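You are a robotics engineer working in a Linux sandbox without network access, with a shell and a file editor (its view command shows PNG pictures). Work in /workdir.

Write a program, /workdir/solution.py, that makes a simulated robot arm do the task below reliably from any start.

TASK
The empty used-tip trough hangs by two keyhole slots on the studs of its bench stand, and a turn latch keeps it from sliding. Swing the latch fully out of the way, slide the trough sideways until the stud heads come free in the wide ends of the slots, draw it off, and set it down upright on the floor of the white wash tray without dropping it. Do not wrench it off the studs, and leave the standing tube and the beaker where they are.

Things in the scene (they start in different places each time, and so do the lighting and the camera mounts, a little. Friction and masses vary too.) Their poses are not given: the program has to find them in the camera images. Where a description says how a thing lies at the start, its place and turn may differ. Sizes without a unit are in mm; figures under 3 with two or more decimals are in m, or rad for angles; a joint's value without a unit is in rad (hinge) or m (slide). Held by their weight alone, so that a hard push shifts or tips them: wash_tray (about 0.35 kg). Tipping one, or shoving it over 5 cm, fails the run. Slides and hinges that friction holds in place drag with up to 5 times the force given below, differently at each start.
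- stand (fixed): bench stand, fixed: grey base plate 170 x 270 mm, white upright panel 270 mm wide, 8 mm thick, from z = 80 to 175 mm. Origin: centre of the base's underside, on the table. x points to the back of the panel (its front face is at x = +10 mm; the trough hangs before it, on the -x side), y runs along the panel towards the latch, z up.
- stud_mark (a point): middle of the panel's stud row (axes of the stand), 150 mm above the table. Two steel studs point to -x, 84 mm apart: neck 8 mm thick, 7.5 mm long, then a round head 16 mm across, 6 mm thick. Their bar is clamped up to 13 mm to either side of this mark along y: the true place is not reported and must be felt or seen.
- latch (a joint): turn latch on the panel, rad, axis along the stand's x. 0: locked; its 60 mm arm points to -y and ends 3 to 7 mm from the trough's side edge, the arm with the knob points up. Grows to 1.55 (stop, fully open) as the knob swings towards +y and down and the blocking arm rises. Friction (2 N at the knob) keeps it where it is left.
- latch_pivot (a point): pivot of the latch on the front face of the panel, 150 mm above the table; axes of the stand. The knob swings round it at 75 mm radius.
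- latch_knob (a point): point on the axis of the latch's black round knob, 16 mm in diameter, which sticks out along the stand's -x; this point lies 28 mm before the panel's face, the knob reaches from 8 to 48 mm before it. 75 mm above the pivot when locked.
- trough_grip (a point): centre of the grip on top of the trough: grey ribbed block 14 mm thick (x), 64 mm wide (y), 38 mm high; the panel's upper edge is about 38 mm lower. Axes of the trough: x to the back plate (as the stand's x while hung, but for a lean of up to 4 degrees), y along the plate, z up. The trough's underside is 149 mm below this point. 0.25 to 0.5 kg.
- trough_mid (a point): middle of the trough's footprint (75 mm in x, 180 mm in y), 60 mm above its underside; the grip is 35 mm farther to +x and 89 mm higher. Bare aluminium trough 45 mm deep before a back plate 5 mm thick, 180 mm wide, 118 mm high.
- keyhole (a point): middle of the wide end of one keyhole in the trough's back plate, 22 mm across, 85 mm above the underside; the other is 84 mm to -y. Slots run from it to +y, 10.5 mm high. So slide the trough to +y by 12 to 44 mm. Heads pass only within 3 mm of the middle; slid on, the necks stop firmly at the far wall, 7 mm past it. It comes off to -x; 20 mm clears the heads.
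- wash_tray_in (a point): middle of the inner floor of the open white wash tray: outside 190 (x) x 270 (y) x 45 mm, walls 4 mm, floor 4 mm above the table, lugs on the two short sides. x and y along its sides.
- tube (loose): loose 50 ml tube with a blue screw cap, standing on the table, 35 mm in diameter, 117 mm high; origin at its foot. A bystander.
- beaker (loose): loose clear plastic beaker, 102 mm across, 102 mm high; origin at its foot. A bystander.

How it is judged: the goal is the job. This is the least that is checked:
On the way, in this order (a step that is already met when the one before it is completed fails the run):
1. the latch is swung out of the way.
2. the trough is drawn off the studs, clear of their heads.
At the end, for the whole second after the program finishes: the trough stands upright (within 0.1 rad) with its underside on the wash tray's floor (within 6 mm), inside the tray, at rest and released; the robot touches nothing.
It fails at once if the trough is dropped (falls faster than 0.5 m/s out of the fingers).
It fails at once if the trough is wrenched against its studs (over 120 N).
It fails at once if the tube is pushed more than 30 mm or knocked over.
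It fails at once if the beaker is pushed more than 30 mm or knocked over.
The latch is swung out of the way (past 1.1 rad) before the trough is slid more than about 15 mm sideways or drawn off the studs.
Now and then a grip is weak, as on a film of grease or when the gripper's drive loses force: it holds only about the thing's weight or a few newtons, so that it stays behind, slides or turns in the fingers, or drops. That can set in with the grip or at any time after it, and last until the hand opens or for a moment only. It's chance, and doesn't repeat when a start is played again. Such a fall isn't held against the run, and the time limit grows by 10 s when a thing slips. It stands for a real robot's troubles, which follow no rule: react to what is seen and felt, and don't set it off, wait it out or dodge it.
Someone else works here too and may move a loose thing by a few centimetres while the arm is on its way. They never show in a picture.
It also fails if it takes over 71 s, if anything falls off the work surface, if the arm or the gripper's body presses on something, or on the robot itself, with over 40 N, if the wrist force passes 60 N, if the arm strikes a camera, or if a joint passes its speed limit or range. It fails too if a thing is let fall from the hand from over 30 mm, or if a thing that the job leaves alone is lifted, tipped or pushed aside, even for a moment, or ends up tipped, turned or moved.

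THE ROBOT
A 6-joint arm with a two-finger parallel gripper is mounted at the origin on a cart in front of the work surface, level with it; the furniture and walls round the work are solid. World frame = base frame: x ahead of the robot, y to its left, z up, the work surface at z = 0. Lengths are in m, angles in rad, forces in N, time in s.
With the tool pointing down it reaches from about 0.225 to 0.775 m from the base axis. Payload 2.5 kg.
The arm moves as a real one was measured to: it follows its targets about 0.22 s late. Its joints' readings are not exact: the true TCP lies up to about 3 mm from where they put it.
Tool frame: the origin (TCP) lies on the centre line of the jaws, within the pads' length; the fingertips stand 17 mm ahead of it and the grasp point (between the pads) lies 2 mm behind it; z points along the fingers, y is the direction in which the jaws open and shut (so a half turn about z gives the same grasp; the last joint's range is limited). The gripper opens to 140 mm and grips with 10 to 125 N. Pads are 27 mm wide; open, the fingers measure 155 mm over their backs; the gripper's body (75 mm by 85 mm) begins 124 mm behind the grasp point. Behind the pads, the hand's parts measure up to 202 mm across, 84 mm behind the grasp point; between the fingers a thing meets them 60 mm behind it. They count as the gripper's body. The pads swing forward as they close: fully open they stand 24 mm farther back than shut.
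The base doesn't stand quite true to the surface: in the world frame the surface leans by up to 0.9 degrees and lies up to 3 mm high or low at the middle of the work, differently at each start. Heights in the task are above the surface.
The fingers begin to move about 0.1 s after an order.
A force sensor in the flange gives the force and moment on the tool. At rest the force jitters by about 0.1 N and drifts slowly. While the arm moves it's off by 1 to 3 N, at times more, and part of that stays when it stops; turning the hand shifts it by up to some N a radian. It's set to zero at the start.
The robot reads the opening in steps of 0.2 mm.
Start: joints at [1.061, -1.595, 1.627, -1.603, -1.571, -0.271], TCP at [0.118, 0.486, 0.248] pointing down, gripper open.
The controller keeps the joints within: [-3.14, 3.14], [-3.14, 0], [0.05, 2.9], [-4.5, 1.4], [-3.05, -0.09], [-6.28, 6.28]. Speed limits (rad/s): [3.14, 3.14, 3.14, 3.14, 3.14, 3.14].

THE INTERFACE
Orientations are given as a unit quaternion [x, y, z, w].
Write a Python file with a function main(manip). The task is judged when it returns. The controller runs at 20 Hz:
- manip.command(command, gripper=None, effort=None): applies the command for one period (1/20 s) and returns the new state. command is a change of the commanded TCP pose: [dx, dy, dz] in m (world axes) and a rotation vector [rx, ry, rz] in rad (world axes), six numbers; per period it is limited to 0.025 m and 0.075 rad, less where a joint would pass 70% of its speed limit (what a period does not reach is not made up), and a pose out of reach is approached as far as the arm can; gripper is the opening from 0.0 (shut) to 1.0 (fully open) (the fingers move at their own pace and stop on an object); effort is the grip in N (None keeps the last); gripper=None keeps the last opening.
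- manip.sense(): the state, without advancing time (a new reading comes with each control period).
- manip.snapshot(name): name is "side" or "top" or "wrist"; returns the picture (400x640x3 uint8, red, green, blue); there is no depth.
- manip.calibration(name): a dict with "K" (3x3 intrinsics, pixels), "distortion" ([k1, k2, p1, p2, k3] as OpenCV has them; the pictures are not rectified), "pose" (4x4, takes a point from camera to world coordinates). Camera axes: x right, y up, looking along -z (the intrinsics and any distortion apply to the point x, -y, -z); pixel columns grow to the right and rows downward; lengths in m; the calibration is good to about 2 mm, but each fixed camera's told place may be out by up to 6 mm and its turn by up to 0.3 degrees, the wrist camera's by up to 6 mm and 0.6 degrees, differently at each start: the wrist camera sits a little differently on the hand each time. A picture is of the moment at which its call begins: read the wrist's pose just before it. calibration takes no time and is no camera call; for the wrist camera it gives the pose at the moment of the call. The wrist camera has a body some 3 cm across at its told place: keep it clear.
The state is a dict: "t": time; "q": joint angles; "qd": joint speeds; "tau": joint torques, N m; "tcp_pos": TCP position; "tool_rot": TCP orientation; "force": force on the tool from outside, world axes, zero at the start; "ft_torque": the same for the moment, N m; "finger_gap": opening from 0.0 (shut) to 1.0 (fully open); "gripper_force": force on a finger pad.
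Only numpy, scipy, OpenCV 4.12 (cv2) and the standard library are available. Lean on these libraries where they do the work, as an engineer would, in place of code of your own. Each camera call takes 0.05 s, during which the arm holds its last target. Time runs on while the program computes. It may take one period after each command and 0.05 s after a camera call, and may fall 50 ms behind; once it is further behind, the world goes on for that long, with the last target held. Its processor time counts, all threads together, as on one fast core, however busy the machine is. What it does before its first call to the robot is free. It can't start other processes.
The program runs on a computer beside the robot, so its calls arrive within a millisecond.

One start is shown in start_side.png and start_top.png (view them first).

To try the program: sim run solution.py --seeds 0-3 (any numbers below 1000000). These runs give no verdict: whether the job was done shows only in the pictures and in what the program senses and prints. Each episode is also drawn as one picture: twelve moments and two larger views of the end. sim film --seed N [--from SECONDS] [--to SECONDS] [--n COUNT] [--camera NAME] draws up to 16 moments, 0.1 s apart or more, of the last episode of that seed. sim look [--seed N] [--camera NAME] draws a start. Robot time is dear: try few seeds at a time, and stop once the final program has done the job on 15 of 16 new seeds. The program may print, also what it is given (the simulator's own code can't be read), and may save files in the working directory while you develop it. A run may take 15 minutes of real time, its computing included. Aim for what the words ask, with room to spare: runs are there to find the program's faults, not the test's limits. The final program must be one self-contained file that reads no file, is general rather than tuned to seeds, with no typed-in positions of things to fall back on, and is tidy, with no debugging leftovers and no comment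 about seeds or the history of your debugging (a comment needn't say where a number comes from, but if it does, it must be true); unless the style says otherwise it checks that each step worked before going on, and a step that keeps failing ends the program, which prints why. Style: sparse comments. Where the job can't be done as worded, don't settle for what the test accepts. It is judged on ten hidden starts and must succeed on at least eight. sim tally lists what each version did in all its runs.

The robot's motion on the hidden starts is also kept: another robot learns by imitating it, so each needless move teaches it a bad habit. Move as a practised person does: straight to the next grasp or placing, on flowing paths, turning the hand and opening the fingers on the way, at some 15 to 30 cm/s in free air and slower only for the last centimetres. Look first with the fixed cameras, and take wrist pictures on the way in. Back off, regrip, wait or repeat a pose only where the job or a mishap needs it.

View /workdir/start_side.png

View /workdir/start_top.png

```bash
cd /workdir; ls -la; sim --help; sim run --help; sim look --help; sim film --help; nproc; python3 -c "import cv2,scipy,numpy;print(cv2.__version__,scipy.__version__,numpy.__version__)"
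```

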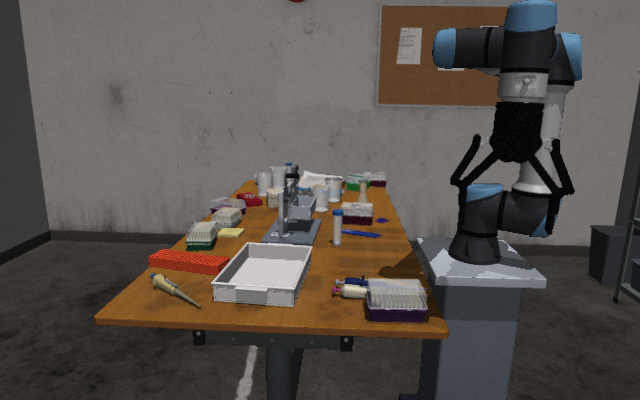

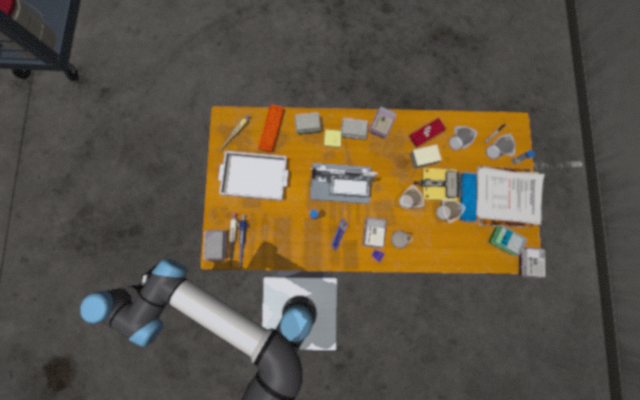

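```text
total 764
drwxr-xr-x  3 agent agent   4096 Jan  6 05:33 .
drwxr-xr-x 23 root  root    4096 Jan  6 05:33 ..
drwxr-xr-x  2 agent agent   4096 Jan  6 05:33 pics
-rw-r--r--  1 agent agent 393813 Jan  1  1970 start_side.png
-rw-r--r--  1 agent agent 372233 Jan  1  1970 start_top.png
usage: sim [-h] {run,look,film,tally} ...

positional arguments:
  {run,look,film,tally}

options:
  -h, --help            show this help message and exit
usage: sim run [-h] [--seeds SEEDS] [--film] program

positional arguments:
  program

options:
  -h, --help     show this help message and exit
  --seeds SEEDS
  --film
usage: sim look [-h] [--seed SEED] [--camera CAMERA]

options:
  -h, --help       show this help message and exit
  --seed SEED
  --camera CAMERA
usage: sim film [-h] [--seed SEED] [--from START] [--to STOP] [--n N]
                [--camera CAMERA]

options:
  -h, --help       show this help message and exit
  --seed SEED
  --from START
  --to STOP
  --n N
  --camera CAMERA
4
4.12.0 1.16.1 2.3.5
```

```bash
cd /workdir; for s in 0 1 2 3; do sim look --seed $s; done; sim look --seed 0 --camera wrist; ls pics; sim tally
```

```text
picture: /workdir/pics/look_1.png
picture: /workdir/pics/look_2.png
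picture: /workdir/pics/look_3.png
picture: /workdir/pics/look_4.png
picture: /workdir/pics/look_5.png
look_1.png
look_2.png
look_3.png
look_4.png
look_5.png
no runs yet
```

View /workdir/pics/look_1.png

View /workdir/pics/look_2.png

View /workdir/pics/look_5.png

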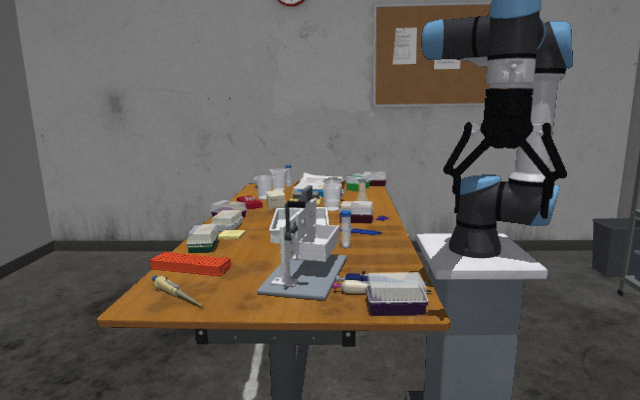

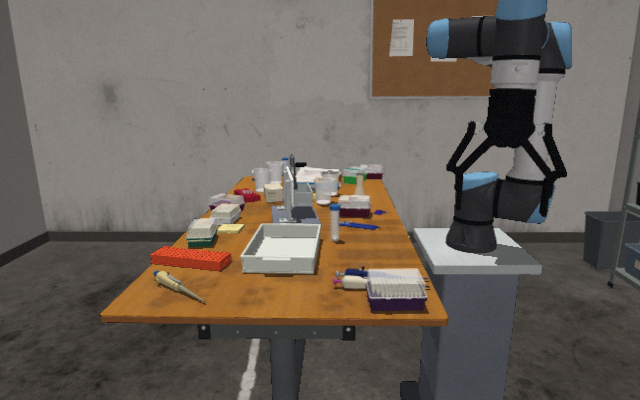

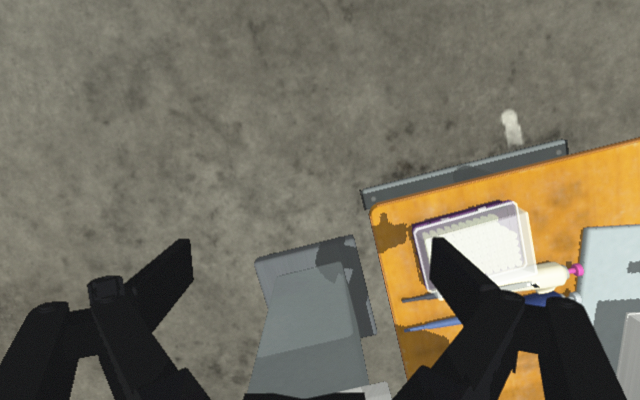

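```bash
cd /workdir; mkdir -p data; cat > probe.py <<'E'
import numpy as np, pickle, time, os
def main(m):
    d={'s':m.sense()}
    for n in ('top','side','wrist'):
        d[n]=(m.snapshot(n),m.calibration(n))
    k=len([f for f in os.listdir('/workdir/data') if f.startswith('p')])
    pickle.dump(d,open('/workdir/data/p%d_%d.pkl'%(k,int(d['top'][0].sum())%100000),'wb'))
    np.set_printoptions(precision=4,suppress=True)
    print(d['s'])
    for n in ('top','side','wrist'): print(n,d[n][1])
E
time sim run probe.py --seeds 0-1; ls data
```

```text
seed 0: ran (1.45 s)
  peaks (forces smoothed over 0.04 s; joint_speed as a share of its limit): {'wrist_N': 0.02, 'joint_speed': 0.0}
  printed:
    {'t': 0.0, 'q': array([ 1.0607, -1.5945,  1.6272, -1.6035, -1.5708, -0.2713]), 'qd': array([ 0.0005, -0.0004, -0.0007,  0.    , -0.0009,  0.0001]), 'tau': array([  0.0179, -22.845 , -23.6851,  -2.6316,  -0.0114,   0.0031]), 'tcp_pos': array([0.1183, 0.4858, 0.2482]), 'tool_rot': array([0.7863, 0.6178, 0.    , 0.    ]), 'force': array([0., 0., 0.]), 'ft_torque': array([-0.    , -0.0006,  0.0003]), 'gripper_force': 0.0, 'finger_gap': 0.9997499999999999}
    top {'K': array([[325.2524,   0.    , 318.195 ],
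           [  0.    , 325.2524, 201.83  ],
           [  0.    ,   0.    ,   1.    ]]), 'distortion': array([-0.013,  0.   ,  0.   ,  0.   ,  0.   ]), 'pose': array([[ 0.0026,  0.9861, -0.1662,  0.2657],
           [-1.    ,  0.0016, -0.0064, -0.0541],
           [-0.0061,  0.1662,  0.9861,  1.4536],
           [ 0.    ,  0.    ,  0.    ,  1.    ]])}
    side {'K': array([[417.0602,   0.    , 322.0801],
           [  0.    , 417.0602, 194.8144],
           [  0.    ,   0.    ,   1.    ]]), 'distortion': array([-0.0285,  0.    ,  0.    ,  0.    ,  0.    ]), 'pose': array([[-0.9988, -0.0022, -0.0487,  0.4024],
           [-0.0469, -0.2315,  0.9717,  1.2237],
           [-0.0134,  0.9728,  0.2311,  0.4592],
           [ 0.    ,  0.    ,  0.    ,  1.    ]])}
    wrist {'K': array([[357.6126,   0.    , 319.6811],
           [  0.    , 357.6126, 204.9614],
           [  0.    ,   0.    ,   1.    ]]), 'distortion': array([-0.0033,  0.    ,  0.    ,  0.    ,  0.    ]), 'pose': array([[ 0.9717,  0.2303,  0.0528,  0.143 ],
           [-0.2363,  0.9472,  0.2169,  0.556 ],
           [-0.0001, -0.2232,  0.9748,  0.4551],
           [ 0.    ,  0.    ,  0.    ,  1.    ]])}
seed 1: ran (1.45 s)
  peaks (forces smoothed over 0.04 s; joint_speed as a share of its limit): {'wrist_N': 0.03, 'joint_speed': 0.0}
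  printed:
    {'t': 0.0, 'q': array([ 1.0607, -1.5945,  1.6272, -1.6035, -1.5708, -0.2713]), 'qd': array([ 0.0002,  0.0002, -0.001 ,  0.0002,  0.0003,  0.0004]), 'tau': array([ -0.3477, -22.2554, -23.7181,  -2.6572,  -0.0143,   0.0074]), 'tcp_pos': array([0.1183, 0.4858, 0.2482]), 'tool_rot': array([0.7863, 0.6178, 0.    , 0.    ]), 'force': array([0., 0., 0.]), 'ft_torque': array([0.0065, 0.0044, 0.0025]), 'gripper_force': 0.0, 'finger_gap': 0.9997499999999999}
    top {'K': array([[325.2524,   0.    , 318.195 ],
           [  0.    , 325.2524, 201.83  ],
           [  0.    ,   0.    ,   1.    ]]), 'distortion': array([-0.013,  0.   ,  0.   ,  0.   ,  0.   ]), 'pose': array([[-0.0191,  0.9913, -0.1299,  0.2831],
           [-0.9998, -0.0183,  0.0074, -0.0515],
           [ 0.005 ,  0.13  ,  0.9915,  1.4486],
           [ 0.    ,  0.    ,  0.    ,  1.    ]])}
    side {'K': array([[417.0602,   0.    , 322.0801],
           [  0.    , 417.0602, 194.8144],
           [  0.    ,   0.    ,   1.    ]]), 'distortion': array([-0.0285,  0.    ,  0.    ,  0.    ,  0.    ]), 'pose': array([[-0.9995,  0.012 , -0.0287,  0.4257],
           [-0.0307, -0.2435,  0.9694,  1.2328],
           [ 0.0046,  0.9698,  0.2437,  0.4684],
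           [ 0.    ,  0.    ,  0.    ,  1.    ]])}
    wrist {'K': array([[357.6126,   0.    , 319.6811],
           [  0.    , 357.6126, 204.9614],
           [  0.    ,   0.    ,   1.    ]]), 'distortion': array([-0.0033,  0.    ,  0.    ,  0.    ,  0.    ]), 'pose': array([[ 0.9717,  0.2303,  0.0528,  0.143 ],
           [-0.2363,  0.9472,  0.2169,  0.556 ],
           [-0.0001, -0.2232,  0.9748,  0.4551],
           [ 0.    ,  0.    ,  0.    ,  1.    ]])}
2 run
p0_57460.pkl
p1_3314.pkl

real	0m3.244s
user	0m0.029s
sys	0m0.000s
```

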